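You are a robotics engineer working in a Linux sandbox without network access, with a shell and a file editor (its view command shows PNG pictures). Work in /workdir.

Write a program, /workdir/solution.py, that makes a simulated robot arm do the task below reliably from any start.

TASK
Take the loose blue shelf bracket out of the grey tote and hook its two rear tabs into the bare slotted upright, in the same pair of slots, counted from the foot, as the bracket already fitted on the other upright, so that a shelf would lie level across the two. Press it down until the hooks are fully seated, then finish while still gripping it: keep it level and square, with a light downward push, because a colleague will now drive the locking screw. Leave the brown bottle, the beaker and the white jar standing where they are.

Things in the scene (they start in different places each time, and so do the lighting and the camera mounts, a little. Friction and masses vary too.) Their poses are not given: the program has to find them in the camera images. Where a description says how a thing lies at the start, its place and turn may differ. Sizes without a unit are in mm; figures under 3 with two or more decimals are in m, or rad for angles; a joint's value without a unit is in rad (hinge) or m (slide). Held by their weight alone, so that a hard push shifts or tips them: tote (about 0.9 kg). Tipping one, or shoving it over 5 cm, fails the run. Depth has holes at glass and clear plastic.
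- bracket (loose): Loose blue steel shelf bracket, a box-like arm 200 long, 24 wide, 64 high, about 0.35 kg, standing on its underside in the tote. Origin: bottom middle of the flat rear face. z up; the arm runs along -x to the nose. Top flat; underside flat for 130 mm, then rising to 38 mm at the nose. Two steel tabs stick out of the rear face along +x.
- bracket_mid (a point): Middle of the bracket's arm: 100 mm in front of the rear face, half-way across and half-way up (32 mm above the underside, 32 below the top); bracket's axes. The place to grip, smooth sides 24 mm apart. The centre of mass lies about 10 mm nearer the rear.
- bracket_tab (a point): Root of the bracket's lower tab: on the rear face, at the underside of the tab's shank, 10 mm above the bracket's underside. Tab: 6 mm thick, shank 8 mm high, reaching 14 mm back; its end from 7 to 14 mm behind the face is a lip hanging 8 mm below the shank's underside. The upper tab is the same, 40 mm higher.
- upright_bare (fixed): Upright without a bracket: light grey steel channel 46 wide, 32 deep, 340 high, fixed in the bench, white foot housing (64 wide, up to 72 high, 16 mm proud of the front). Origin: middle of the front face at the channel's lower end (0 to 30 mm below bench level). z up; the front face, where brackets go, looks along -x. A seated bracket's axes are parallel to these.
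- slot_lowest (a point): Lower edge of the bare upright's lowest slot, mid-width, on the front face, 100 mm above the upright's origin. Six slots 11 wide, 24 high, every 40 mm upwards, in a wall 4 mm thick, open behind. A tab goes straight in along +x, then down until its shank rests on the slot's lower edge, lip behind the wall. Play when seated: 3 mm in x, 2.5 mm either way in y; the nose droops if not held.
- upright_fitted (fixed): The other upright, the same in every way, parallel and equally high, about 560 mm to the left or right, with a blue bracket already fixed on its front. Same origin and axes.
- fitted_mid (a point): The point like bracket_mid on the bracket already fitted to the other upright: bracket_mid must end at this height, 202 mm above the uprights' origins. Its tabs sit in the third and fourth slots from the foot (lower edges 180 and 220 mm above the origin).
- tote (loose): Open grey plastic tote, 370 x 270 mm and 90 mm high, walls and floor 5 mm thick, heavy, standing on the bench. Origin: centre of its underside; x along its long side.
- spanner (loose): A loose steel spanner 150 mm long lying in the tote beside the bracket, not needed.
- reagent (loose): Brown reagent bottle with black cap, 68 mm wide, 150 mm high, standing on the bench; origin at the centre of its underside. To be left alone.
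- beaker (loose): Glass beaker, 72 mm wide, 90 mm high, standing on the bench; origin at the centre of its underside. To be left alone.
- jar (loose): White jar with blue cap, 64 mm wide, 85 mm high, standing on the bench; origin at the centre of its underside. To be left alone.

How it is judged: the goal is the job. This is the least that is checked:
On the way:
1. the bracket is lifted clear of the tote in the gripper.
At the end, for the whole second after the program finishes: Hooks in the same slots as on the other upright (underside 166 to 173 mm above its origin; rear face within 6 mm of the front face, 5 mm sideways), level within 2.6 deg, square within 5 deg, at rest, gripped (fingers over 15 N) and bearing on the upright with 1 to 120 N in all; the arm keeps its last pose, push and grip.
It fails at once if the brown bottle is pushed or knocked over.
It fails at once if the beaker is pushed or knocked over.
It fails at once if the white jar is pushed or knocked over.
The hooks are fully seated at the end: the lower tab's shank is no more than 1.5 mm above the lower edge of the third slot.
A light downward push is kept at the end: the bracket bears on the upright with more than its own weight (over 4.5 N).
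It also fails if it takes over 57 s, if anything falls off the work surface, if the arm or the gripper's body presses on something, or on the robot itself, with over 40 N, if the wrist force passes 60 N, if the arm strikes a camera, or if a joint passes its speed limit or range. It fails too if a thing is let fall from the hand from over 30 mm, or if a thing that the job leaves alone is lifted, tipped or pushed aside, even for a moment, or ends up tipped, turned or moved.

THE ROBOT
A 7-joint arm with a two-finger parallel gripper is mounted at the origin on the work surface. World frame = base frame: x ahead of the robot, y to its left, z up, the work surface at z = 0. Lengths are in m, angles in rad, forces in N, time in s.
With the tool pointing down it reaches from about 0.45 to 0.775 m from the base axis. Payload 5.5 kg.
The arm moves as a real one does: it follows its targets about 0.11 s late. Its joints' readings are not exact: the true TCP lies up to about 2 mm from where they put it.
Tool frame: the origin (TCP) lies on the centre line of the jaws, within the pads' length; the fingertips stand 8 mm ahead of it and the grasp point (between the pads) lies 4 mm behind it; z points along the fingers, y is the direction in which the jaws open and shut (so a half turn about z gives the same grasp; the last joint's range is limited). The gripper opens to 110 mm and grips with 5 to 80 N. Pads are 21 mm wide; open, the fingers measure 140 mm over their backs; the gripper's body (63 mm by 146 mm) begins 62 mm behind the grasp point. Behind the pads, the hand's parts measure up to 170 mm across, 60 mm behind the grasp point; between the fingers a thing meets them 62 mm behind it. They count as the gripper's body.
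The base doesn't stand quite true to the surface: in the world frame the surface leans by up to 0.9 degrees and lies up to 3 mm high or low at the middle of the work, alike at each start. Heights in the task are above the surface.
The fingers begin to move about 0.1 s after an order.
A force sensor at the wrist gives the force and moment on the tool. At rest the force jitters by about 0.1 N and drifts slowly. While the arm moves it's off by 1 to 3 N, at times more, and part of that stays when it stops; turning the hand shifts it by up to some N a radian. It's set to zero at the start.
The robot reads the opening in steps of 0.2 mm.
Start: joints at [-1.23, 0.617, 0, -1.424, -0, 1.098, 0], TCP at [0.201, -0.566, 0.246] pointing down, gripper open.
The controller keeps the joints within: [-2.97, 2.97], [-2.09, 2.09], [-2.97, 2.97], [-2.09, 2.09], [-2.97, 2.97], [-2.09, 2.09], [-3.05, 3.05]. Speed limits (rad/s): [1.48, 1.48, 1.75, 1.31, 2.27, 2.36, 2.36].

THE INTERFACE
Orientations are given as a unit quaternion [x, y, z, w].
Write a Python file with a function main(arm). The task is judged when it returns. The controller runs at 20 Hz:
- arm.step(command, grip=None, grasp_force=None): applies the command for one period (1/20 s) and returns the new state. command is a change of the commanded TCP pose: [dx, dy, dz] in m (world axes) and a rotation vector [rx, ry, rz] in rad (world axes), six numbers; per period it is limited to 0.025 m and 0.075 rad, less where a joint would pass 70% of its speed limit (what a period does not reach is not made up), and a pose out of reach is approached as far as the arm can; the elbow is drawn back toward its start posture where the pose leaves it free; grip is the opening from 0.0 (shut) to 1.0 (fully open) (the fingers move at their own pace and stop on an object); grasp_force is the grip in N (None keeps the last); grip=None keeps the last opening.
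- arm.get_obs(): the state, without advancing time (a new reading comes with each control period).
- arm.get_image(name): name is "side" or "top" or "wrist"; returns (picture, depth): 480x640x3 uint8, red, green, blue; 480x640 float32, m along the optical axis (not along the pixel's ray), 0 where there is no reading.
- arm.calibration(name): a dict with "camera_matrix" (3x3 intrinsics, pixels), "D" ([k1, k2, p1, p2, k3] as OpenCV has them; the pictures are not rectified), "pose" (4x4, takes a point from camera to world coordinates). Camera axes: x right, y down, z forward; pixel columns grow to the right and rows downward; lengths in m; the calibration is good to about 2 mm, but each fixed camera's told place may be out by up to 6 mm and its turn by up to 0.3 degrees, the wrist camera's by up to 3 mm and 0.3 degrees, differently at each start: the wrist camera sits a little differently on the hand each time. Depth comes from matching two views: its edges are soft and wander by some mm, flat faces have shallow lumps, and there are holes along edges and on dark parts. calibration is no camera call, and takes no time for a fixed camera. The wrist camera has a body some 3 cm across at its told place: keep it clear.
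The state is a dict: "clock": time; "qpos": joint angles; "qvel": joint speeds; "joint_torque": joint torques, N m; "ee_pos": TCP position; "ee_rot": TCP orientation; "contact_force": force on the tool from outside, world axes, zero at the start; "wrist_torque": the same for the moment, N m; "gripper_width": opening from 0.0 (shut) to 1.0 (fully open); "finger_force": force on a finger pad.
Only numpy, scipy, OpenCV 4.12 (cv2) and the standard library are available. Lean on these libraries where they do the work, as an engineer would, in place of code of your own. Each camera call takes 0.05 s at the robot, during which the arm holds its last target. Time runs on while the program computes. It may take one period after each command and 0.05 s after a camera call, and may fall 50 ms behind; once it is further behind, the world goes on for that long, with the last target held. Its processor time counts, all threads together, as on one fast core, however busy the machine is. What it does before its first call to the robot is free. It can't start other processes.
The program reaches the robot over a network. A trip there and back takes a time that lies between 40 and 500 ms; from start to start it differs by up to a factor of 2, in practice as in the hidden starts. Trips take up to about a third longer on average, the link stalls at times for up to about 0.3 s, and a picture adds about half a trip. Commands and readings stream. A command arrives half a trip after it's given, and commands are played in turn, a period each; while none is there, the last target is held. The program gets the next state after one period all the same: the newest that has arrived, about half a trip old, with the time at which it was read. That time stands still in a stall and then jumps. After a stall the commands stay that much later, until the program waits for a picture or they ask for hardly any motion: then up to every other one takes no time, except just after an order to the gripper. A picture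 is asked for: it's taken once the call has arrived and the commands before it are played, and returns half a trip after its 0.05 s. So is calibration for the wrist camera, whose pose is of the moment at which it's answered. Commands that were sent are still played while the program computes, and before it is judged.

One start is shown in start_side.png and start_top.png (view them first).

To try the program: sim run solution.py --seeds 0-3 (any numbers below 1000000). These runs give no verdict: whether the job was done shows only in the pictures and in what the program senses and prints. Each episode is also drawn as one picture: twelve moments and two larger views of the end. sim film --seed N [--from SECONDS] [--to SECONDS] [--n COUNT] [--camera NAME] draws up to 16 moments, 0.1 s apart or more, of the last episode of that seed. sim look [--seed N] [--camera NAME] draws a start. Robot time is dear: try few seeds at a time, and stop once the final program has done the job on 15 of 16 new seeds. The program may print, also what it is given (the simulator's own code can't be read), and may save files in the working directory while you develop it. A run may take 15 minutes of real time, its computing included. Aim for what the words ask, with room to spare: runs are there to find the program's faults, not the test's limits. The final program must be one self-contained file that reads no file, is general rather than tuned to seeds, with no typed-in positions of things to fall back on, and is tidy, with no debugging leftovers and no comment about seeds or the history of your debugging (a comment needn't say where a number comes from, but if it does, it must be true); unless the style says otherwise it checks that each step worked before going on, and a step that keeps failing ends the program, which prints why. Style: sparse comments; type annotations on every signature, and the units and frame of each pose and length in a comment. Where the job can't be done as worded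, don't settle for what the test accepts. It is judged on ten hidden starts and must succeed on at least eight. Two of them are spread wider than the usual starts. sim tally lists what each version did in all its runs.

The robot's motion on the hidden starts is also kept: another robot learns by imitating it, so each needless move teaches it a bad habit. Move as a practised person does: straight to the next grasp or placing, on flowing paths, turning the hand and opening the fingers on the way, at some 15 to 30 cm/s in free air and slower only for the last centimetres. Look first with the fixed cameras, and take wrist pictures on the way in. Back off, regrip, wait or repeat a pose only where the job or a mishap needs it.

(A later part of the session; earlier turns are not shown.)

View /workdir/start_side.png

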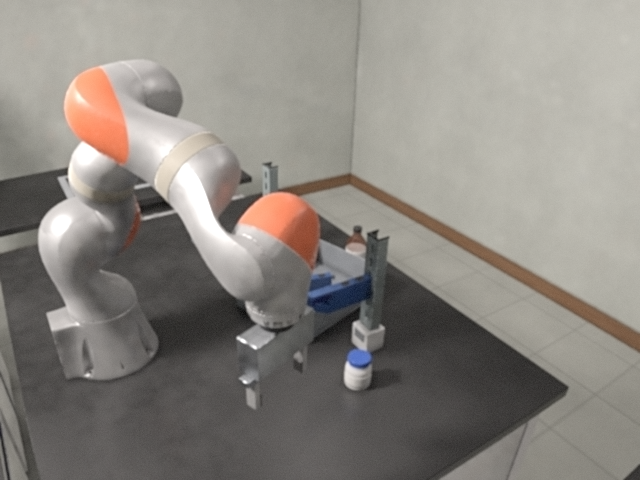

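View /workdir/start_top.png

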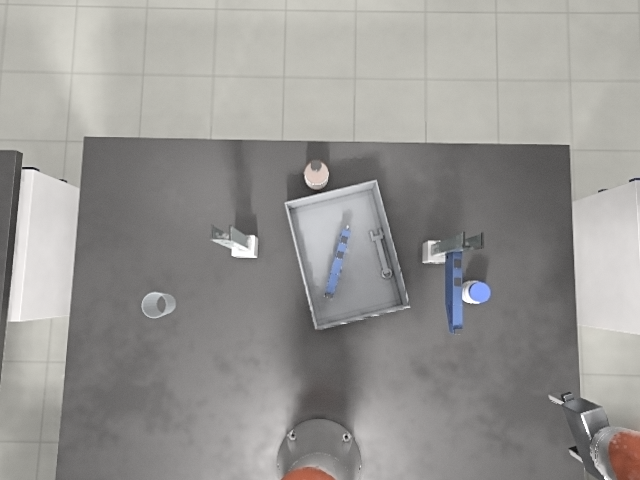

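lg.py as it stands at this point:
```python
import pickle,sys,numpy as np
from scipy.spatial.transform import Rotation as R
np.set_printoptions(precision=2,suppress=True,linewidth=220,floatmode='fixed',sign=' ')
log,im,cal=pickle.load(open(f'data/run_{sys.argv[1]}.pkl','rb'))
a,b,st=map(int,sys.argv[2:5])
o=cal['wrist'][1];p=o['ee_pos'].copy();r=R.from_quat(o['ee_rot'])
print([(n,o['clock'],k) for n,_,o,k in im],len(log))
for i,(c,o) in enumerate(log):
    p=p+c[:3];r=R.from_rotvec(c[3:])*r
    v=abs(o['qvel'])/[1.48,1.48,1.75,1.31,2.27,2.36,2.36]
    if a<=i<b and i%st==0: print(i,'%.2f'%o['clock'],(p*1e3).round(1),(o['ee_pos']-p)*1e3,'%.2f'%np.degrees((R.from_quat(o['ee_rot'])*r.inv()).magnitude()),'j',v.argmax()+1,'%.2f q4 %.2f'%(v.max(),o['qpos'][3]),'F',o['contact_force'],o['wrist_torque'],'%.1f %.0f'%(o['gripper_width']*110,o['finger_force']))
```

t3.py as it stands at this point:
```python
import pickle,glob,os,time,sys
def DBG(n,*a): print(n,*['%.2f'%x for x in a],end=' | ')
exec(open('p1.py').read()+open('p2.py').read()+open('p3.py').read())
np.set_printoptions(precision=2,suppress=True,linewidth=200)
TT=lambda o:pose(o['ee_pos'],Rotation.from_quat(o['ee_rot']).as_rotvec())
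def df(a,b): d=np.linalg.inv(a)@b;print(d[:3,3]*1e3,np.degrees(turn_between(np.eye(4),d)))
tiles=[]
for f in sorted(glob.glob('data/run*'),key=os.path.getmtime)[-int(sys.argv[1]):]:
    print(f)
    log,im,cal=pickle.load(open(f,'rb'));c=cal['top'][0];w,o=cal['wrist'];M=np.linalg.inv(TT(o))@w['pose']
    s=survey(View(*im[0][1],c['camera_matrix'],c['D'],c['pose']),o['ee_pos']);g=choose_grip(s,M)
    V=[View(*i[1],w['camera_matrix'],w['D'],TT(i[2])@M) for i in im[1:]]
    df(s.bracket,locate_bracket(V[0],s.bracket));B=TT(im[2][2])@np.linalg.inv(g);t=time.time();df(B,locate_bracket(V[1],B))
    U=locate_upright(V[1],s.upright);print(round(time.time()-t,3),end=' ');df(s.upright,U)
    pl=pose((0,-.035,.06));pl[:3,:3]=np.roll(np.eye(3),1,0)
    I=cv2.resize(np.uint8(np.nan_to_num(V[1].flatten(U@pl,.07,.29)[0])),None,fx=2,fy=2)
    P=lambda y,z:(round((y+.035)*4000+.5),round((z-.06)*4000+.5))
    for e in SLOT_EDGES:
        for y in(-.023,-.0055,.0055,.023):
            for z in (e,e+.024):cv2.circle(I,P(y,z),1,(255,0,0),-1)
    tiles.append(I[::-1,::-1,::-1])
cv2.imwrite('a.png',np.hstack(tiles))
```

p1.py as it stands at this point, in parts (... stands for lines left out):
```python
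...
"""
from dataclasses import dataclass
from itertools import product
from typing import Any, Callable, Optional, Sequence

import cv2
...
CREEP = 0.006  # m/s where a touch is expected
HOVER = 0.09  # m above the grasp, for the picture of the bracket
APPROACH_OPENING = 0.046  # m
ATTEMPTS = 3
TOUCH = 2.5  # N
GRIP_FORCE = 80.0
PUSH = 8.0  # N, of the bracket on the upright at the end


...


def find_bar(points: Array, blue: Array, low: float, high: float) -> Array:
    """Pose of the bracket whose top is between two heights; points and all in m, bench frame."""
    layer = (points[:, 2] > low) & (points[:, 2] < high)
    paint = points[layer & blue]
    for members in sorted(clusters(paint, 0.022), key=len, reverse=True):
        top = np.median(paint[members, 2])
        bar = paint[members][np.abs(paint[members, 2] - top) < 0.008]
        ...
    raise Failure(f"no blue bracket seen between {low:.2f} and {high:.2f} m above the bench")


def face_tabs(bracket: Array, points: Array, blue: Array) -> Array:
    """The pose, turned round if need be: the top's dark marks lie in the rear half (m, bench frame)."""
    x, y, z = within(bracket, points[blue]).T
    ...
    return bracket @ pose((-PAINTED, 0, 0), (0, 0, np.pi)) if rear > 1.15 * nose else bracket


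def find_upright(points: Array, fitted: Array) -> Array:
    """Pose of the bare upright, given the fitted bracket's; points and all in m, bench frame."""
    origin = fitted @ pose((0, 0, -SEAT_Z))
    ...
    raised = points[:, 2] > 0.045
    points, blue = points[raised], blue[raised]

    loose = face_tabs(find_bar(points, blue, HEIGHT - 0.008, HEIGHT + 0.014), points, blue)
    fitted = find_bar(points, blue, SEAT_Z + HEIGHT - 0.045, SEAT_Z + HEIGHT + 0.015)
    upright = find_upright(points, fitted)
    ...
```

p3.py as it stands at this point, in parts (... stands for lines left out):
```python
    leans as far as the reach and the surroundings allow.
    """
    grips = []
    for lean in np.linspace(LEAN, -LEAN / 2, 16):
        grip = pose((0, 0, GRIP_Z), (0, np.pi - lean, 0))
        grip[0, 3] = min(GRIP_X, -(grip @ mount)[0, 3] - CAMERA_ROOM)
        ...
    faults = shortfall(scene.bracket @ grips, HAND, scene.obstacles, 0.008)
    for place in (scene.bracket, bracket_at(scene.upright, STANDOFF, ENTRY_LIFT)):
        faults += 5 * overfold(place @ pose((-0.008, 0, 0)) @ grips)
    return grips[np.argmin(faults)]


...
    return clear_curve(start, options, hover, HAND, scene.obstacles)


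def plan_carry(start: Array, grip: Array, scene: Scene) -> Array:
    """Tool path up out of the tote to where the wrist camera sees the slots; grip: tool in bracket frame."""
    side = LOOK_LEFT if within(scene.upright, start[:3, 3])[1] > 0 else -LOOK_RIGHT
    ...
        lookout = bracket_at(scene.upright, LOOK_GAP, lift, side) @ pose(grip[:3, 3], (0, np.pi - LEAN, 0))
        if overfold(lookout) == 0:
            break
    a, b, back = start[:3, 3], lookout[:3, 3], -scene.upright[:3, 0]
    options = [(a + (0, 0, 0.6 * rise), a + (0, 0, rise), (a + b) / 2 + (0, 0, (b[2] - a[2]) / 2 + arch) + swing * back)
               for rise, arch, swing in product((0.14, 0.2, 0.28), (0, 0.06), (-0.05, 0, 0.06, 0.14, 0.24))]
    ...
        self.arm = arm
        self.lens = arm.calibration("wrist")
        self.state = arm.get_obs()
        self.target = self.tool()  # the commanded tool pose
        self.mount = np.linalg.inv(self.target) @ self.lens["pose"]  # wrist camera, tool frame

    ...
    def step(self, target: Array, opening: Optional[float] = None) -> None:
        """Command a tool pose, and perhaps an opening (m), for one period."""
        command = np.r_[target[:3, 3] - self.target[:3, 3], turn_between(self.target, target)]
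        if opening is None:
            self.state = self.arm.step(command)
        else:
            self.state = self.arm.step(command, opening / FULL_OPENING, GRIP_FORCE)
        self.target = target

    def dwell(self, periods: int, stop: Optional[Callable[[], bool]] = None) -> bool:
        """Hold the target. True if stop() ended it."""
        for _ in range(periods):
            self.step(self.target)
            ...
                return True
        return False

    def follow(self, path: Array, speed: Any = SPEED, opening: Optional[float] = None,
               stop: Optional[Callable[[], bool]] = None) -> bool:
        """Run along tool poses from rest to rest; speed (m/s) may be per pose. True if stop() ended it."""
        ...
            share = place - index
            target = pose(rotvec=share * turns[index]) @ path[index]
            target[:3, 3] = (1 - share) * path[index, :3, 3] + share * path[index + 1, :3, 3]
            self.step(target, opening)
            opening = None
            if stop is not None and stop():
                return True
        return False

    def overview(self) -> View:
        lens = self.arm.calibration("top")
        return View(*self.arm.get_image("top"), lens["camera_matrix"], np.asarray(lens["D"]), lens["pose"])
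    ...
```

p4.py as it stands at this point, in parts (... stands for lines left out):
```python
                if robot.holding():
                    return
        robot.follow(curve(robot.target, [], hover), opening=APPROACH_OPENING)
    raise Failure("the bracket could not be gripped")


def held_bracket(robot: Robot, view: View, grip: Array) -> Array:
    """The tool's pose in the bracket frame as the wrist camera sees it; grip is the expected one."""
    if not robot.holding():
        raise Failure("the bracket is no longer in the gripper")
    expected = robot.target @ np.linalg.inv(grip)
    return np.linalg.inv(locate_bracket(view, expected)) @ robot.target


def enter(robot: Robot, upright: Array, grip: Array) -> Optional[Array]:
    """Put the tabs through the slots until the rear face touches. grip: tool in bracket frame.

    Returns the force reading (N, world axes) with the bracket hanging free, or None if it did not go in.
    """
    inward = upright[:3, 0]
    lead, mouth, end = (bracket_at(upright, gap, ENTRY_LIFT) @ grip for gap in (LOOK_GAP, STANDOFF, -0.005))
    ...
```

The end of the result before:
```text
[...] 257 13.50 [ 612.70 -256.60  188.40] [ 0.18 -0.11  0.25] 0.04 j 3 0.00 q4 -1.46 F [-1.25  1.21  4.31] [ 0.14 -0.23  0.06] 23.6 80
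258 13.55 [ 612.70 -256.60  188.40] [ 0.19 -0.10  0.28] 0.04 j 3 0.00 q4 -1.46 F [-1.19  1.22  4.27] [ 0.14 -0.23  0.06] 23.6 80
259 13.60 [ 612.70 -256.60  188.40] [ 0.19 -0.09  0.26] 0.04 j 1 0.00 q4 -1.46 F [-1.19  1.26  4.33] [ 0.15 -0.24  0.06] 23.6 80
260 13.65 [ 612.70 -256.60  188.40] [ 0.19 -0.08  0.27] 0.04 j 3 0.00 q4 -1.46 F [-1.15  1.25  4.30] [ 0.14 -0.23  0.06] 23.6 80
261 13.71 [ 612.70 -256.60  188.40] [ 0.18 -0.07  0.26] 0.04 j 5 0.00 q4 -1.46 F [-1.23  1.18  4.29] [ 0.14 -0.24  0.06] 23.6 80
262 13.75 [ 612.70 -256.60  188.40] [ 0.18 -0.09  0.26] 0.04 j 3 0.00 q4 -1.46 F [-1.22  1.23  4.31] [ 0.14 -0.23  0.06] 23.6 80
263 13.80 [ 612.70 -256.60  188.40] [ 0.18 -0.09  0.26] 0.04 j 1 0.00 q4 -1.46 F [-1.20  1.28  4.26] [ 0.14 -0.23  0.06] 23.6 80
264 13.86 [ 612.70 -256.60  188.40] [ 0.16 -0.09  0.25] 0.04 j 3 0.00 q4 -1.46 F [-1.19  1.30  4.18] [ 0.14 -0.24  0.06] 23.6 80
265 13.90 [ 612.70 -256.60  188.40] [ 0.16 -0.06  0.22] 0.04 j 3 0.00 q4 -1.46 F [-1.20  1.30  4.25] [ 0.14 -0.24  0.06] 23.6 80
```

```bash
cd /workdir; for i in $(seq 100 139); do sim look --seed $i --camera top; done | tail -1; python3 - <<'E'
import glob,cv2,numpy as np,os
fs=sorted(glob.glob('/workdir/pics/look*'),key=os.path.getmtime)[-40:]
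ims=[]
for i,f in enumerate(fs):
    I=cv2.imread(f)[140:400,130:510].copy();cv2.putText(I,str(100+i),(5,20),0,.6,(0,255,255),2);ims.append(I)
cv2.imwrite('a.png',np.vstack([np.hstack(ims[i:i+5]) for i in range(0,40,5)]))
E
```

View /workdir/a.png

```text
picture: /workdir/pics/look_40.png
```

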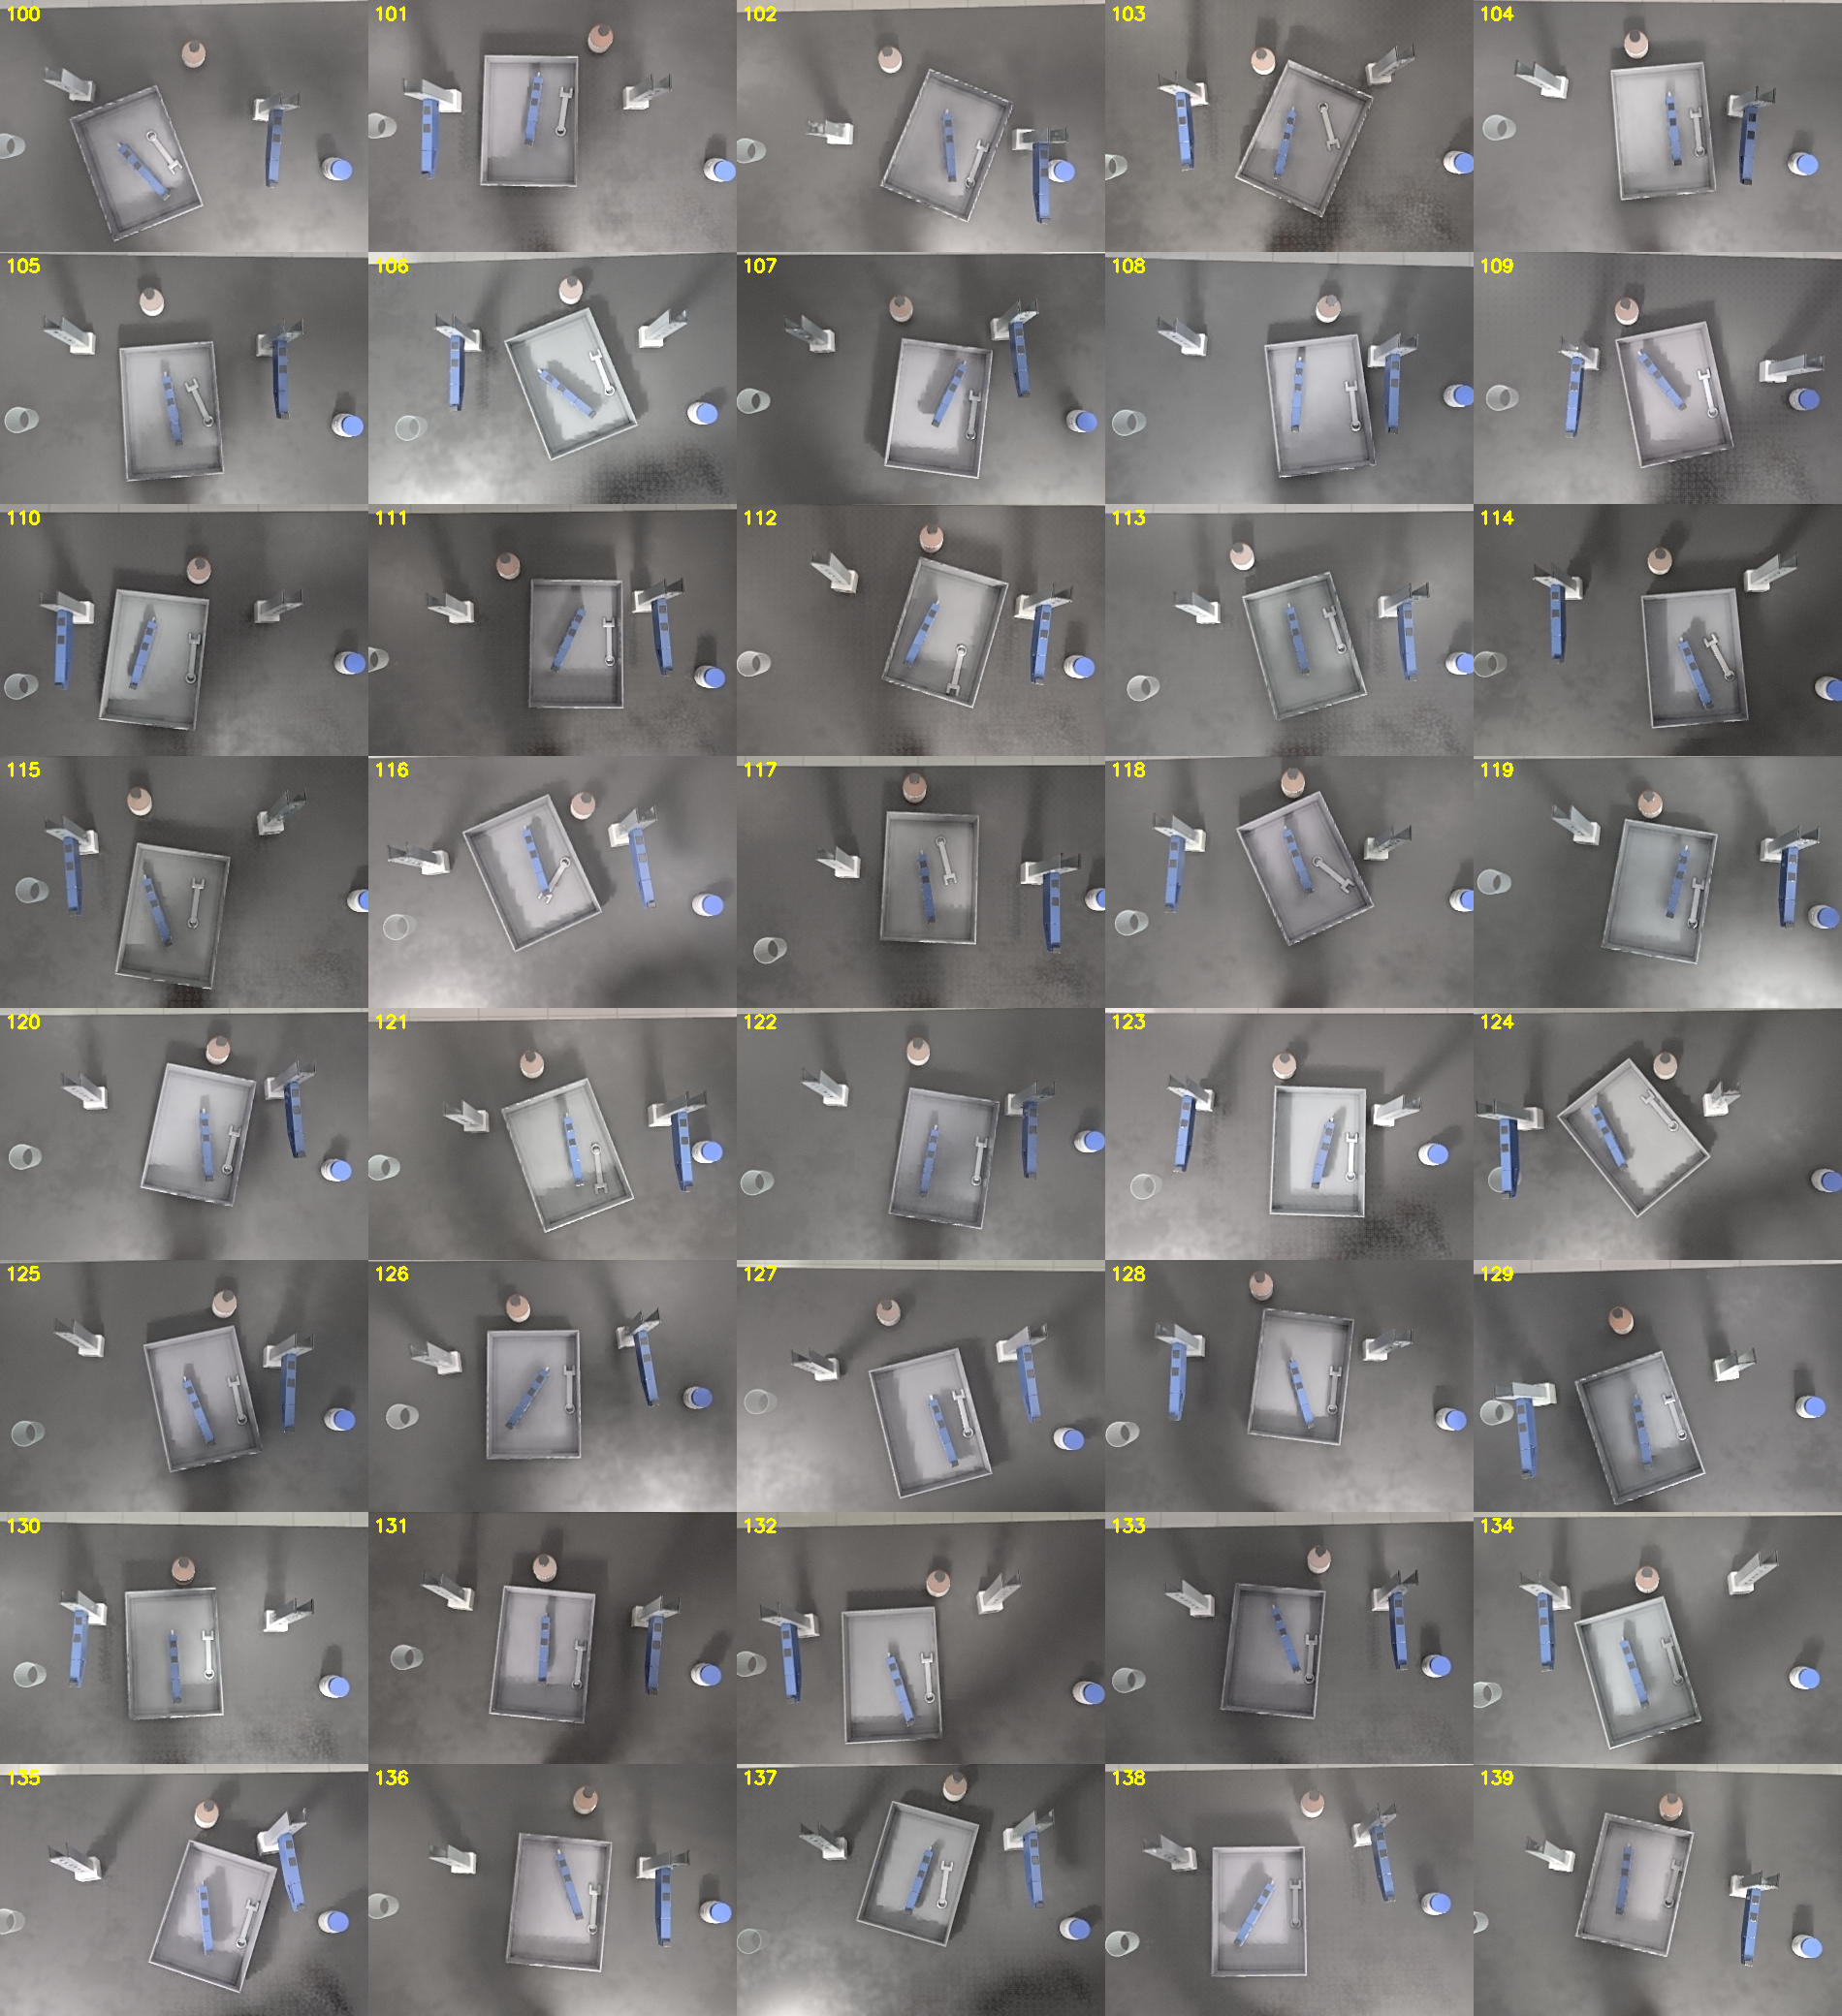

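```bash
cd /workdir; python3 - <<'E'
s=open('p1.py').read()
a=s.index("def face_tabs");b=s.index("def find_upright");s=s[:a]+s[b:]
s=s.replace("face_tabs(find_bar(points, blue, HEIGHT - 0.008, HEIGHT + 0.014), points, blue)","find_bar(points, blue, HEIGHT - 0.008, HEIGHT + 0.014)")
s=s.replace('"""Pose of the bracket whose top is between two heights; points and all in m, bench frame."""','"""Pose of the bracket, tabs away from the robot, whose top is between two heights; all in m, bench frame."""')
s=s.replace("clusters(paint, 0.022)","clusters(paint, MARK_LENGTH + 0.008)")
s=s.replace("PUSH = 8.0","PUSH = 7.5").replace("TOUCH = 2.5  # N\n","TOUCH = 2.5  # N\nBUMP = 15.0  # N, beyond what the hand's own motion causes\n")
s=s.replace("at the end\n","at the end\nPUSH_GAIN = 1.5e-5  # m per period for each N that the push is out\n")
s=s.replace("ATTEMPTS = 3\n","GRIP_ATTEMPTS = 3\nNUDGES = (0.0, 0.002, -0.002)  # m along the upright's y, for each attempt at hooking\n")
s=s.replace("Optional, Sequence","Optional, Sequence, Union")
open('p1.py','w').write(s)
s=open('p3.py').read()
s=s.replace("np.linspace(LEAN, -LEAN / 2, 16)","np.linspace(LEAN, -LEAN, 21)")
s=s.replace("    return grips[np.argmin(faults)]","    return grips[np.argmin(faults - 0.1 * grips[:, 0, 3])]")
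a=s.index("def plan_carry");b=s.index("    a, b, back =")
s=s[:a]+'''def choose_lookout(scene: Scene, grip: Array) -> Array:
    """The lowest tool pose in reach from which the wrist camera sees the slots; grip: tool in bracket frame."""
    places = [(lift, LOOK_LEFT) for lift in np.arange(LOOK_LIFT, 0.30, 0.01)]
    if within(scene.upright, scene.bracket[:3, 3])[1] < 0:
        places = [(lift, -LOOK_RIGHT) for lift in np.arange(LOOK_LIFT, 0.125, 0.01)] + places
    leaning = pose(grip[:3, 3], (0, np.pi - LEAN, 0))
    lookouts = np.array([bracket_at(scene.upright, LOOK_GAP, *place) @ leaning for place in places])
    return lookouts[np.argmin(overfold(lookouts))]


def plan_carry(start: Array, lookout: Array, grip: Array, scene: Scene) -> Array:
    """Tool path straight up out of the tote and over to the lookout; grip: tool in bracket frame."""
'''+s[b:]
s=s.replace("speed: Any = SPEED","speed: Union[float, Array] = SPEED")
s=s.replace('''            self.step(target, opening)
            opening = None
''','''            self.step(target, opening)
            opening = None
            if pace[index] < 0.04 and stop is not None:
                self.await_reading()
''')
s=s.replace('''        if opening is None:
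            self.state''','''        clock = self.state["clock"]
        if opening is None:
            self.state''').replace('''        self.target = target

''','''        self.target = target
        self.fresh = self.state["clock"] > clock

''')
s=s.replace('''        self.target = self.tool()  # the''','''        self.fresh = True
        self.target = self.tool()  # the''')
s=s.replace('''    def follow(''','''    def await_reading(self) -> None:
        """Hold still while the link stalls, so as not to press on blindly."""
        if not self.fresh:
            self.dwell(20, lambda: self.fresh)

    def follow(''')
s=s.replace('''    def overview(''','''    def bump_guard(self) -> Callable[[], bool]:
        rest = self.force()
        return lambda: np.linalg.norm(self.force() - rest) > BUMP

    def travel(self, path: Array, speed: float = SPEED, opening: Optional[float] = None) -> None:
        """Follow tool poses that should be free of contact; speed in m/s, opening in m."""
        if self.follow(path, speed, opening, self.bump_guard()):
            self.step(self.tool())
            raise Failure("the hand ran into something")

    def overview(''')
open('p3.py','w').write(s)
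E
cat > p4.py <<'E'

# ---------------------------------------------------------------- the job

def pick(robot: Robot, bracket: Array, grip: Array) -> None:
    """From the hover pose, look, go down and grip. bracket: its rough pose; grip: tool in bracket frame."""
    hover = robot.target
    for _ in range(GRIP_ATTEMPTS):
        bracket = locate_bracket(robot.close_up(), bracket)
        grasp = bracket @ grip
        path = curve(robot.target, [grasp[:3, 3] + (0, 0, HOVER / 2)], grasp)
        speed = np.where(path[:, 2, 3] - grasp[2, 3] > 0.03, SPEED, 0.1)
        if not robot.follow(path, speed, stop=robot.bump_guard()):
            robot.dwell(1)
            robot.step(robot.target, 0.0)
            if robot.dwell(30, robot.holding):
                return
        robot.follow(curve(robot.target, [], hover), opening=APPROACH_OPENING)
    raise Failure("the bracket could not be gripped")


def from_seat(tool: Array, upright: Array, grip: Array) -> Array:
    """The held bracket's offset from its seat (m, upright's axes) at tool poses; grip: tool in bracket frame."""
    return within(upright, (tool @ np.linalg.inv(grip))[..., :3, 3]) - (0, 0, SEAT_Z)


def enter(robot: Robot, upright: Array, grip: Array) -> Optional[Array]:
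    """Put the tabs through the slots until the rear face touches. grip: tool in bracket frame.

    Returns the force reading (N, world axes) with the bracket hanging free, or None if it did not go in.
    """
    inward = upright[:3, 0]
    lead, mouth, end = (bracket_at(upright, gap, ENTRY_LIFT) @ grip for gap in (LOOK_GAP, STANDOFF, -0.006))
    path = np.concatenate([curve(robot.target, [lead[:3, 3]] * 2, mouth), curve(mouth, [], end)[1:]])
    # Slow where the tabs' tips reach the face, and again where the rear face does.
    speed = np.interp(-from_seat(path, upright, grip)[:, 0],
                      (0.0025, 0.005, TAB_REACH - 0.004, TAB_REACH - 0.002, TAB_REACH + 0.002, STANDOFF, 0.04),
                      (CREEP, 0.02, 0.02, 0.01, 0.01, 0.07, SPEED))
    bumped = robot.bump_guard()
    readings = [robot.force()] * 10

    def touched() -> bool:
        readings.append(robot.force())
        resistance = (np.median(readings[-11:-2], axis=0) - readings[-1]) @ inward
        close = from_seat(robot.tool(), upright, grip)[0] > -TAB_REACH - 0.004
        return (close and resistance > TOUCH) or bumped()

    if not (robot.follow(path, speed, stop=touched) or robot.dwell(6, touched)):
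        return None
    reached = from_seat(robot.tool(), upright, grip)[0]
    DBG('gap',-reached*1e3,len(robot.arm.log))
    overrun = from_seat(robot.target, upright, grip)[0] - reached
    robot.step(pose(-(overrun + SEAT_GAP) * inward) @ robot.target)
    return np.median(readings[-7:-2], axis=0) if reached > -TAB_REACH / 2 else None


def seat(robot: Robot, upright: Array, grip: Array, free: Array) -> bool:
    """Lower the hooks onto the slots' edges and build up the push. False if they stop short.

    grip: tool in bracket frame; free: force reading (N, world axes) with the bracket hanging free.
    """
    up = upright[:3, 2]

    def push() -> float:
        return (robot.force() - free) @ up

    def height() -> float:
        return from_seat(robot.tool(), upright, grip)[2]

    def landed() -> bool:
        return push() > TOUCH and height() < ENTRY_LIFT - 0.001

    path = curve(robot.target, [], pose(-(ENTRY_LIFT + 0.006) * up) @ robot.target)
    speed = np.interp(from_seat(path, upright, grip)[:, 2], (0.002, 0.005), (0.004, 0.025))
    if not (robot.follow(path, speed, stop=landed) or robot.dwell(6, landed)) or height() > 0.004:
        DBG('short',height()*1e3)
        return False
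    landing, steady = height(), 0
    DBG('h',landing*1e3,len(robot.arm.log))
    for _ in range(100):
        robot.step(pose(PUSH_GAIN * (push() - PUSH) * up) @ robot.target)
        robot.await_reading()
        if landing - height() > np.radians(2) * -grip[0, 3] or not robot.holding():
            raise Failure("the bracket slipped in the grip under the push")
        steady = steady + 1 if abs(push() - PUSH) < 1.0 else 0
        if steady == 8:
            print(f"seated {height() * 1000:+.1f} mm from the height seen, pushing down with {push():.1f} N")
            return True
    raise Failure("the downward push did not settle")


def hook(robot: Robot, guess: Array, grip: Array) -> None:
    """From the lookout, hook the bracket in. guess: the upright's rough pose; grip: tool in bracket frame."""
    lookout = robot.target
    for nudge in NUDGES:
        view = robot.close_up()
        if not robot.holding():
            raise Failure("the bracket is no longer in the gripper")
        # Measured in one picture, the two share the camera's mounting error, which then cancels.
        grip = np.linalg.inv(locate_bracket(view, robot.target @ np.linalg.inv(grip))) @ robot.target
        upright = locate_upright(view, guess) @ pose((0, nudge, 0))
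        free = enter(robot, upright, grip)
        entered = robot.target
        if free is not None:
            if seat(robot, upright, grip, free):
                DBG_probe(robot,upright,grip,free)
                return
            robot.follow(curve(robot.target, [], entered), 0.03)
        clear = entered[:3, 3] - LOOK_GAP * upright[:3, 0]
        mouth = pose(-STANDOFF * upright[:3, 0]) @ entered
        robot.follow(np.concatenate([curve(entered, [], mouth), curve(mouth, [clear], lookout)[1:]]), 0.15)
    raise Failure("the hooks would not go into the slots")


def main(arm: Any) -> None:
    robot = Robot(arm)
    try:
        scene = survey(robot.overview(), robot.target[:3, 3])
        grip = choose_grip(scene, robot.mount)
        hover = pose((0, 0, HOVER)) @ scene.bracket @ grip
        robot.travel(plan_reach(robot.target, hover, scene), opening=APPROACH_OPENING)
        pick(robot, scene.bracket, grip)
        robot.travel(plan_carry(robot.target, choose_lookout(scene, grip), grip, scene))
        hook(robot, scene.upright, grip)
    except Failure as failure:
        print(f"stopped: {failure}")
E
cat >> rec.py <<'E'
def DBG_probe(r,U,grip,free):
    r.dwell(20); DBG('push1s',*(r.force()-free)@U[:3,:3])
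    v=r.close_up(); B=locate_bracket(v,r.target@np.linalg.inv(grip)); DBG('pitch',np.degrees(turn_between(np.eye(4),np.linalg.inv(U)@B))[1])
    home=pose(U[:3,2]*.0022)@r.target; r.step(home); r.dwell(6); out=[]
    for d in (U[:3,1],-U[:3,1],U[:3,0],-U[:3,0]):
        f=r.force(); r.follow(curve(home,[],pose(d*.007)@home),.005,stop=lambda:(f-r.force())@d>2)
        out.append((r.tool()-home)[:3,3]@d*1e3); r.step(home); r.dwell(7)
    DBG('PLAY +y -y +x -x',*out)
E
cat > mk.sh <<'E'
cat p1.py p2.py p3.py p4.py rec.py | grep -v -e "DBG('len" > x.py
cat p1.py p2.py p3.py p4.py | grep -v DBG > solution.py
E
sh mk.sh; for s in 12 100 102 106 124 129; do sim run x.py --seeds $s | grep -v -e printed -e '^1 run'; done
```

```text
seed 12: ran (19.95 s, 0.07 s of it while the program computed)
  peaks (forces smoothed over 0.04 s; joint_speed as a share of its limit): {'wrist_N': 14.51, 'joint_speed': 0.48}
    mark 0.94 | mark 0.95 | mark 0.96 | mark 0.92 | area 1666.16 0.17 | shift 0.19 0.73 | gap 1.17 183.00 | h -0.11 211.00 | seated -0.5 mm from the height seen, pushing down with 6.9 N
    push1s -0.00 0.32 7.05 | mark 0.95 | mark 0.92 | pitch -0.48 | PLAY +y -y +x -x 1.90 3.51 0.92 2.10 | key 0.48050
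seed 12 drawn, picture: /workdir/pics/film_24_12.png
seed 100: ran (19.62 s, 0.08 s of it while the program computed)
  peaks (forces smoothed over 0.04 s; joint_speed as a share of its limit): {'wrist_N': 9.34, 'joint_speed': 0.65}
    mark 0.93 | mark 0.95 | mark 0.96 | mark 0.94 | area 975.09 0.07 | shift 1.36 0.60 | gap 0.37 197.00 | h 0.93 221.00 | seated +0.3 mm from the height seen, pushing down with 7.6 N
    push1s -1.26 -0.75 7.61 | mark 0.90 | mark 0.96 | pitch -0.64 | PLAY +y -y +x -x 3.14 2.23 1.11 1.83 | key 0.48796
seed 100 drawn, picture: /workdir/pics/film_25_100.png
seed 102: ran (20.47 s, 0.09 s of it while the program computed)
  peaks (forces smoothed over 0.04 s; joint_speed as a share of its limit): {'wrist_N': 16.87, 'joint_speed': 0.42}
    mark 0.93 | mark 0.95 | mark 0.97 | mark 0.96 | area 1247.30 0.25 | shift 0.16 0.36 | gap 1.44 190.00 | h -0.41 221.00 | seated -0.5 mm from the height seen, pushing down with 6.8 N
    push1s -0.03 -0.51 7.21 | mark 0.96 | mark 0.95 | pitch -0.36 | PLAY +y -y +x -x 2.62 2.82 0.93 2.10 | key 0.47055
seed 102 drawn, picture: /workdir/pics/film_26_102.png
seed 106: ran (20.15 s, 0.07 s of it while the program computed)
  peaks (forces smoothed over 0.04 s; joint_speed as a share of its limit): {'wrist_N': 15.06, 'joint_speed': 0.44}
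    mark 0.95 | mark 0.93 | mark 0.92 | mark 0.90 | area 1227.84 0.19 | shift -0.01 0.94 | gap 1.95 187.00 | h 1.00 213.00 | seated +0.5 mm from the height seen, pushing down with 7.2 N
    push1s 0.20 0.29 7.30 | mark 0.91 | mark 0.89 | pitch -0.48 | PLAY +y -y +x -x 2.39 3.12 0.71 2.29 | key 0.46821
seed 106 drawn, picture: /workdir/pics/film_27_106.png
seed 124: ran (20.08 s, 0.07 s of it while the program computed)
  peaks (forces smoothed over 0.04 s; joint_speed as a share of its limit): {'wrist_N': 14.65, 'joint_speed': 0.49}
    mark 0.92 | mark 0.95 | mark 0.95 | mark 0.96 | area 1409.18 0.24 | shift 0.10 0.82 | gap 1.76 186.00 | h -0.36 215.00 | seated -0.8 mm from the height seen, pushing down with 7.0 N
    push1s -0.48 0.19 7.11 | mark 0.95 | mark 0.96 | pitch -0.39 | PLAY +y -y +x -x 2.79 2.53 0.80 2.08 | key 0.50302
seed 124 drawn, picture: /workdir/pics/film_28_124.png
seed 129: ran (19.98 s, 0.07 s of it while the program computed)
  peaks (forces smoothed over 0.04 s; joint_speed as a share of its limit): {'wrist_N': 14.96, 'joint_speed': 0.5}
    mark 0.94 | mark 0.95 | mark 0.97 | mark 0.96 | area 1247.86 -0.19 | shift -0.13 1.31 | gap 1.89 184.00 | h -0.20 213.00 | seated -0.9 mm from the height seen, pushing down with 7.7 N
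    push1s -0.66 0.57 7.29 | mark 0.94 | mark 0.90 | pitch -0.52 | PLAY +y -y +x -x 3.20 2.08 1.00 1.95 | key 0.49802
seed 129 drawn, picture: /workdir/pics/film_29_129.png
```

View /workdir/pics/film_26_102.png

```bash
cd /workdir; python3 lg.py 0.47055 66 245 3 | cut -c1-150; python3 t3.py 6 | grep -o -e 'len.*' -e 'shift.*'
```

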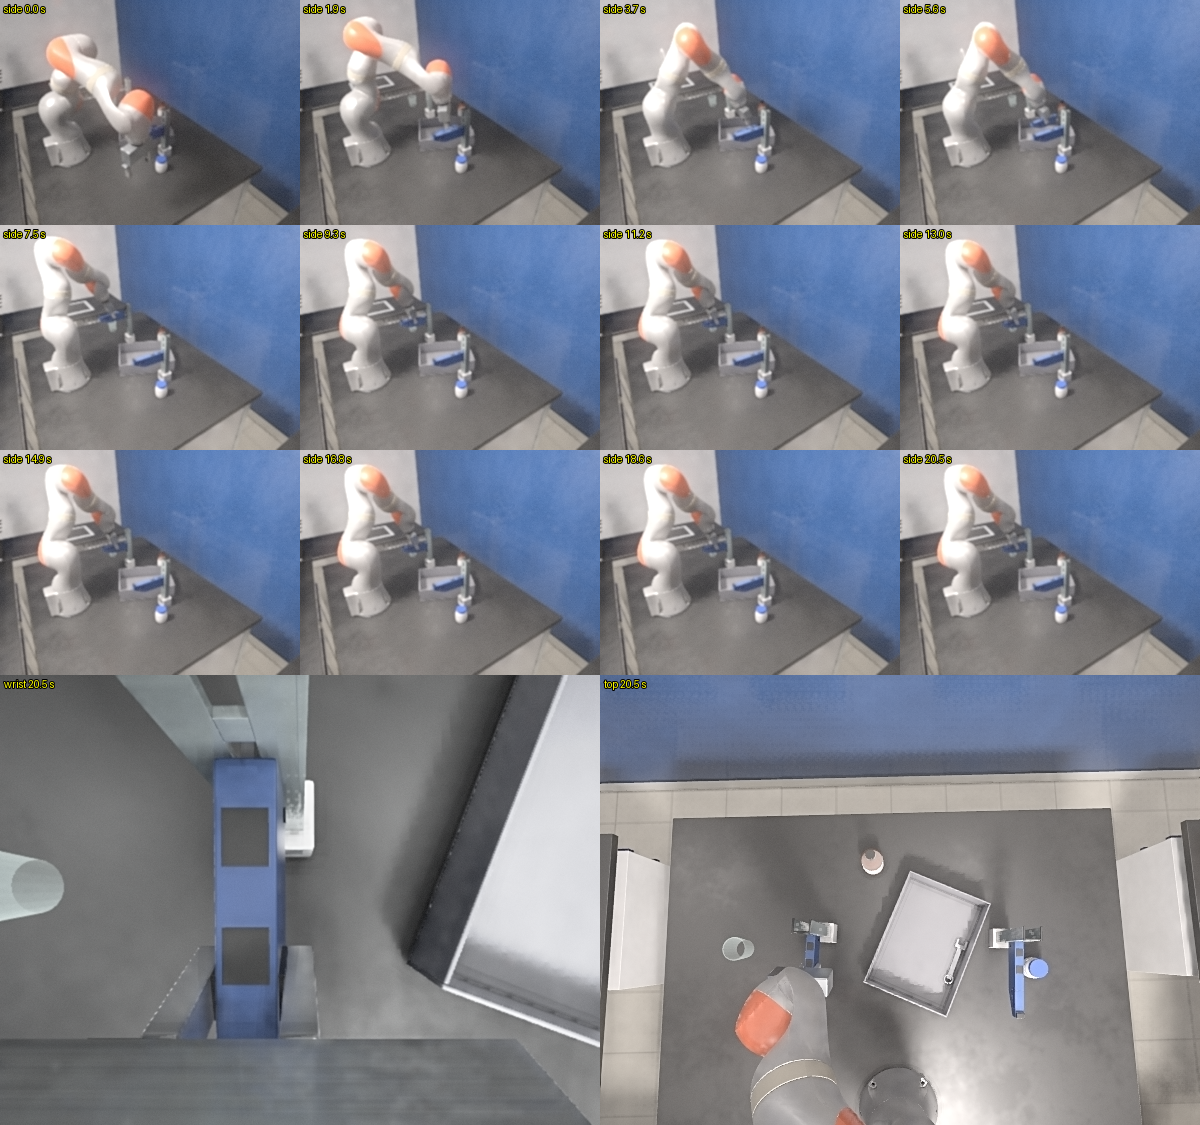

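```text
[('top', 0.2333, 0), ('wrist', 3.4833, 59), ('wrist', 8.1, 144), ('wrist', 14.2667, 263)] 358
66 3.88 [ 507.40 -106.10   84.20] [  1.71   2.23  36.63] 0.37 j 2 0.18 q4 -2.00 F [ 0.28  0.04  2.23] [-0.00  0.40 -0.00] 46.0 0
69 4.04 [ 507.00 -106.60   67.00] [  0.84   0.98  25.82] 0.29 j 2 0.26 q4 -2.00 F [ 0.07 -1.06 -0.64] [-0.01  0.46 -0.00] 46.0 0
72 4.11 [ 506.90 -106.90   52.20] [  0.53   0.73  30.25] 0.27 j 2 0.21 q4 -2.00 F [ 0.39 -0.55 -1.01] [-0.01  0.45 -0.00] 46.0 0
75 4.33 [ 506.90 -106.90   44.40] [  0.03   0.27  18.50] 0.09 j 2 0.07 q4 -2.00 F [ 0.10  0.22  1.10] [-0.00  0.41 -0.00] 46.0 0
78 4.48 [ 506.90 -106.90   44.40] [ 0.08  0.03  7.00] 0.01 j 2 0.12 q4 -2.00 F [ 0.54 -0.08 -0.78] [-0.01  0.44 -0.00] 46.0 0
81 4.62 [ 506.90 -106.90   44.40] [-0.08  0.06  0.73] 0.02 j 2 0.02 q4 -2.00 F [-0.06  0.04 -0.54] [-0.00  0.44 -0.00] 46.0 0
84 4.78 [ 506.90 -106.90   44.40] [ 0.02  0.09  0.02] 0.01 j 5 0.00 q4 -2.00 F [-1.13  1.38  3.44] [ 0.23  0.45  0.06] 23.6 80
87 4.92 [ 506.90 -106.90   52.30] [-0.01  0.08 -7.93] 0.01 j 4 0.00 q4 -2.00 F [-1.48  1.19  4.03] [ 0.21  0.51  0.05] 23.6 80
90 5.08 [ 506.80 -106.80   75.30] [ -0.17  -0.01 -29.85] 0.08 j 2 0.04 q4 -2.00 F [-0.23  0.09 -4.32] [-0.01  0.63  0.00] 23.6 80
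93 5.23 [ 506.60 -106.00  113.10] [  0.01  -0.86 -58.45] 0.29 j 2 0.17 q4 -2.00 F [ 0.60 -0.17 -5.63] [-0.02  0.66 -0.00] 23.6 80
96 5.39 [ 505.60 -102.60  154.60] [  1.04  -4.07 -73.97] 0.58 j 2 0.34 q4 -2.00 F [ 0.19  0.27 -5.13] [-0.02  0.65 -0.01] 23.6 80
99 5.53 [503.10 -94.10 195.10] [  3.43 -11.63 -78.82] 0.85 j 2 0.41 q4 -2.01 F [ 0.13  0.29 -3.99] [-0.04  0.62 -0.01] 23.6 80
102 5.68 [498.10 -76.80 232.40] [  7.52 -25.17 -74.97] 1.05 j 2 0.41 q4 -2.00 F [ 0.49 -0.53 -2.93] [-0.06  0.61 -0.01] 23.6 80
105 5.83 [489.80 -48.40 261.30] [ 13.29 -44.99 -65.74] 1.24 j 2 0.40 q4 -2.00 F [ 0.86 -0.75 -3.50] [-0.10  0.61 -0.03] 23.6 80
108 5.99 [479.90 -14.40 277.80] [ 17.29 -58.43 -41.83] 1.25 j 2 0.37 q4 -2.00 F [ 0.53 -1.62 -2.44] [-0.11  0.59 -0.03] 23.6 80
111 6.13 [ 470.50   17.70  285.20] [ 18.70 -62.95 -23.24] 1.21 j 1 0.31 q4 -2.02 F [-0.02 -0.96 -2.55] [-0.03  0.61 -0.02] 23.6 80
114 6.29 [ 461.60   48.40  287.80] [ 17.31 -58.44  -9.50] 1.10 j 1 0.32 q4 -2.04 F [-0.60  0.32 -2.98] [ 0.02  0.66 -0.01] 23.6 80
117 6.43 [ 452.90   78.10  287.50] [ 17.07 -58.04  -2.59] 1.06 j 7 0.34 q4 -2.05 F [-0.16 -0.67 -3.62] [ 0.03  0.68  0.00] 23.6 80
120 6.48 [ 444.40  107.40  285.30] [ 22.59 -77.04   0.92] 1.34 j 7 0.34 q4 -2.06 F [ 0.08 -0.45 -3.39] [ 0.03  0.69 -0.00] 23.6 80
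123 6.72 [ 435.80  136.70  281.40] [ 17.20 -58.64   5.85] 0.95 j 7 0.28 q4 -2.08 F [-0.81  4.60 -2.60] [ 0.40  0.81  0.11] 23.6 80
126 6.88 [ 427.10  166.60  276.20] [ 21.71 -74.76  10.25] 1.09 j 7 0.26 q4 -2.08 F [ 0.97 -3.38 -2.62] [-0.21  0.65 -0.09] 23.6 80
129 7.04 [ 418.10  197.60  269.60] [ 22.33 -76.56  13.76] 0.98 j 7 0.37 q4 -2.09 F [-0.08 -0.13 -4.31] [ 0.03  0.72 -0.01] 23.6 80
132 7.18 [ 408.50  230.30  261.50] [ 23.80 -81.54  17.67] 0.86 j 7 0.39 q4 -2.09 F [-0.53 -0.37 -3.79] [ 0.03  0.73 -0.01] 23.6 80
135 7.32 [ 399.70  260.70  253.00] [ 24.87 -85.07  21.10] 0.66 j 1 0.39 q4 -2.08 F [-0.24 -0.40 -3.76] [ 0.03  0.74 -0.00] 23.6 80
138 7.49 [ 395.00  276.80  248.20] [ 18.82 -64.17  17.58] 0.33 j 1 0.40 q4 -2.07 F [ 0.03 -0.07 -4.26] [ 0.03  0.75 -0.01] 23.6 80
141 7.62 [ 393.90  280.60  247.00] [ 11.46 -38.87  11.15] 0.14 j 1 0.39 q4 -2.05 F [-0.12  0.87 -4.34] [ 0.13  0.79  0.02] 23.6 80
144 8.18 [ 393.80  279.90  246.50] [-0.08  0.64  0.37] 0.02 j 1 0.01 q4 -2.02 F [ 0.11  0.05 -3.73] [ 0.05  0.76 -0.00] 23.6 80
147 8.32 [ 393.40  269.70  238.90] [  0.37  10.45   7.73] 0.31 j 4 0.03 q4 -2.02 F [ 0.45  1.09 -2.98] [ 0.11  0.75  0.02] 23.6 80
150 8.47 [ 393.40  247.20  222.10] [  0.11  25.65  19.03] 1.97 j 4 0.12 q4 -2.03 F [-0.32  0.88 -3.22] [ 0.11  0.75  0.02] 23.6 80
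153 8.62 [ 408.70  232.00  211.50] [-15.39  25.25  17.82] 2.49 j 1 0.21 q4 -2.06 F [-1.23  1.01 -2.56] [ 0.12  0.76  0.02] 23.6 80
156 8.77 [ 421.10  231.30  211.50] [-20.08   5.27   2.87] 0.68 j 1 0.23 q4 -2.07 F [-0.97 -3.31 -5.45] [-0.19  0.77 -0.09] 23.6 80
159 8.93 [ 425.20  231.10  211.60] [-8.15  0.55  0.02] 0.06 j 4 0.12 q4 -2.04 F [ 1.36 -0.36 -3.27] [ 0.01  0.51 -0.01] 23.6 80
162 9.07 [ 426.80  231.00  211.60] [-3.35  0.12 -0.17] 0.02 j 3 0.06 q4 -2.03 F [ 0.62 -0.21 -3.58] [ 0.03  0.56 -0.01] 23.6 80
165 9.20 [ 428.30  230.90  211.60] [-2.50  0.04 -0.17] 0.02 j 3 0.06 q4 -2.02 F [-0.09 -0.25 -3.72] [ 0.05  0.60 -0.01] 23.6 80
168 9.38 [ 429.80  230.80  211.60] [-2.14  0.04 -0.18] 0.03 j 3 0.04 q4 -2.02 F [ 0.04  0.01 -3.83] [ 0.05  0.62 -0.01] 23.6 80
171 9.53 [ 431.90  230.70  211.70] [-2.76  0.08 -0.18] 0.02 j 3 0.05 q4 -2.01 F [ 0.04 -0.01 -3.60] [ 0.05  0.62 -0.01] 23.6 80
174 9.67 [ 434.80  230.60  211.70] [-4.01  0.15 -0.17] 0.02 j 3 0.05 q4 -2.01 F [-0.08  0.12 -3.75] [ 0.04  0.63 -0.01] 23.6 80
177 9.82 [ 437.70  230.40  211.70] [-4.01  0.13 -0.17] 0.02 j 3 0.05 q4 -2.00 F [-0.14  0.23 -3.52] [ 0.03  0.62 -0.01] 23.6 80
180 9.97 [ 439.20  230.40  211.70] [-2.71  0.07 -0.19] 0.03 j 4 0.03 q4 -2.00 F [ 0.04  0.22 -3.68] [ 0.04  0.61 -0.01] 23.6 80
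183 10.12 [ 440.10  230.30  211.70] [-1.65  0.02 -0.19] 0.03 j 3 0.03 q4 -1.99 F [-0.01  0.28 -3.85] [ 0.04  0.61 -0.01] 23.6 80
186 10.28 [ 441.00  230.30  211.80] [-1.33  0.00 -0.15] 0.02 j 3 0.04 q4 -1.99 F [-0.10  0.08 -3.67] [ 0.05  0.61 -0.01] 23.6 80
189 10.42 [ 441.90  230.20  211.80] [-1.52 -0.00 -0.21] 0.05 j 3 0.02 q4 -1.99 F [-6.14  0.53 -2.32] [ 0.14  1.72  0.05] 23.6 80
192 10.57 [ 439.20  230.30  209.70] [ 1.27 -0.21  1.57] 0.14 j 1 0.02 q4 -1.99 F [-15.24   1.07  -0.42] [ 0.28  3.31  0.16] 23.6 80
195 10.72 [ 439.30  230.30  205.90] [ 0.19 -0.01  4.77] 0.02 j 1 0.04 q4 -1.99 F [-0.25 -0.16 -3.52] [ 0.05  0.63 -0.01] 23.6 80
198 10.86 [ 439.30  230.30  202.90] [-0.10  0.02  4.87] 0.02 j 1 0.03 q4 -1.99 F [ 0.09  0.09 -3.50] [ 0.04  0.62 -0.00] 23.6 80
201 11.03 [ 439.30  230.30  201.80] [-0.15 -0.04  2.14] 0.03 j 3 0.03 q4 -2.00 F [ 0.08  0.25 -3.74] [ 0.04  0.62 -0.00] 23.6 80
204 11.18 [ 439.30  230.30  201.20] [-0.12 -0.10  0.89] 0.03 j 3 0.04 q4 -2.00 F [ 0.14  0.12 -3.55] [ 0.05  0.62 -0.00] 23.6 80
207 11.31 [ 439.30  230.30  200.60] [-0.12 -0.07  0.79] 0.02 j 1 0.04 q4 -2.00 F [ 0.14  0.09 -3.44] [ 0.05  0.61 -0.01] 23.6 80
210 11.47 [ 439.30  230.30  200.00] [-0.10 -0.07  0.76] 0.02 j 3 0.02 q4 -2.00 F [ 0.04  0.03 -3.47] [ 0.04  0.61 -0.01] 23.6 80
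213 11.62 [ 439.30  230.30  199.40] [-0.10 -0.04  0.76] 0.02 j 3 0.03 q4 -2.00 F [ 0.09  0.24 -3.63] [ 0.04  0.61 -0.01] 23.6 80
216 11.73 [ 439.40  230.30  198.80] [-0.10 -0.06  0.90] 0.02 j 3 0.03 q4 -2.00 F [-0.35  0.07 -1.90] [ 0.00  0.45 -0.03] 23.6 80
219 11.73 [ 439.40  230.30  198.60] [-0.10 -0.06  1.10] 0.02 j 3 0.03 q4 -2.00 F [-0.35  0.07 -1.90] [ 0.00  0.45 -0.03] 23.6 80
222 12.05 [ 439.40  230.30  198.60] [ 0.12  0.07  0.50] 0.02 j 1 0.00 q4 -2.00 F [-1.97 -0.53  4.22] [-0.14 -0.15 -0.11] 23.6 80
225 12.22 [ 439.40  230.30  198.60] [ 0.15  0.12  0.13] 0.03 j 1 0.01 q4 -2.00 F [-2.65 -0.81  6.67] [-0.20 -0.39 -0.13] 23.6 80
228 12.38 [ 439.40  230.30  198.80] [ 0.18  0.13  0.00] 0.03 j 3 0.02 q4 -2.00 F [-2.58 -0.83  6.83] [-0.21 -0.40 -0.14] 23.6 80
231 12.51 [ 439.40  230.30  198.90] [ 0.17  0.13 -0.01] 0.03 j 3 0.02 q4 -2.00 F [-1.58 -0.67  5.35] [-0.18 -0.42 -0.12] 23.6 80
234 12.67 [ 439.30  230.30  198.90] [ 0.16  0.12  0.06] 0.03 j 3 0.00 q4 -2.00 F [-0.30 -0.39  3.74] [-0.15 -0.44 -0.08] 23.6 80
237 12.82 [ 439.30  230.30  198.90] [ 0.17  0.13  0.13] 0.03 j 3 0.00 q4 -2.00 F [-0.07 -0.34  3.09] [-0.10 -0.39 -0.06] 23.6 80
240 12.97 [ 439.30  230.30  198.90] [ 0.18  0.10  0.16] 0.03 j 5 0.00 q4 -2.00 F [ 0.01 -0.32  3.16] [-0.11 -0.43 -0.06] 23.6 80
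243 13.11 [ 439.30  230.30  198.90] [ 0.18  0.10  0.14] 0.03 j 1 0.01 q4 -2.00 F [-0.43 -0.37  3.42] [-0.10 -0.38 -0.06] 23.6 80
len 45.14 | [-0.85 -1.26  2.3 ] [-0.    0.18 -0.3 ]
len 45.35 | [-0.06 -0.19 -0.07] [0.   0.08 0.06]
shift 0.19 0.73 | 0.044 [4.68 1.08 5.62] [-0. -0. -0.]
len 44.89 | [5.65 6.97 3.47] [ 0.   -0.31 -0.07]
len 45.16 | [-0.53 -0.35  0.57] [-0.    0.1  -0.18]
shift 1.36 0.60 | 0.047 [-1.94  6.96  3.5 ] [-0.  0. -0.]
len 45.45 | [-2.96 -2.93  0.34] [0.   0.03 0.73]
len 45.24 | [-0.6   0.31  0.23] [0.   0.01 0.12]
shift 0.16 0.36 | 0.044 [-0.51 -2.65  1.96] [-0. -0. -0.]
len 45.46 | [1.43 3.35 5.63] [-0.   -0.09  1.  ]
len 45.61 | [-0.85 -0.95  1.27] [ 0.   -0.07 -0.07]
shift -0.01 0.94 | 0.045 [4.95 6.22 4.75] [-0. -0. -0.]
len 45.07 | [-13.83   6.69  -2.09] [0.   0.08 0.38]
len 45.00 | [-0.59 -0.24  0.18] [-0.   -0.04  0.2 ]
shift 0.10 0.82 | 0.045 [-9.03  3.52  0.18] [ 0. -0.  0.]
len 45.44 | [ 4.53  1.53 -6.57] [ 0.   -0.16 -0.27]
len 45.21 | [-0.22  0.52  0.11] [-0.    0.09 -0.22]
shift -0.13 1.31 | 0.046 [ 4.    3.3  -3.77] [-0. -0. -0.]
```

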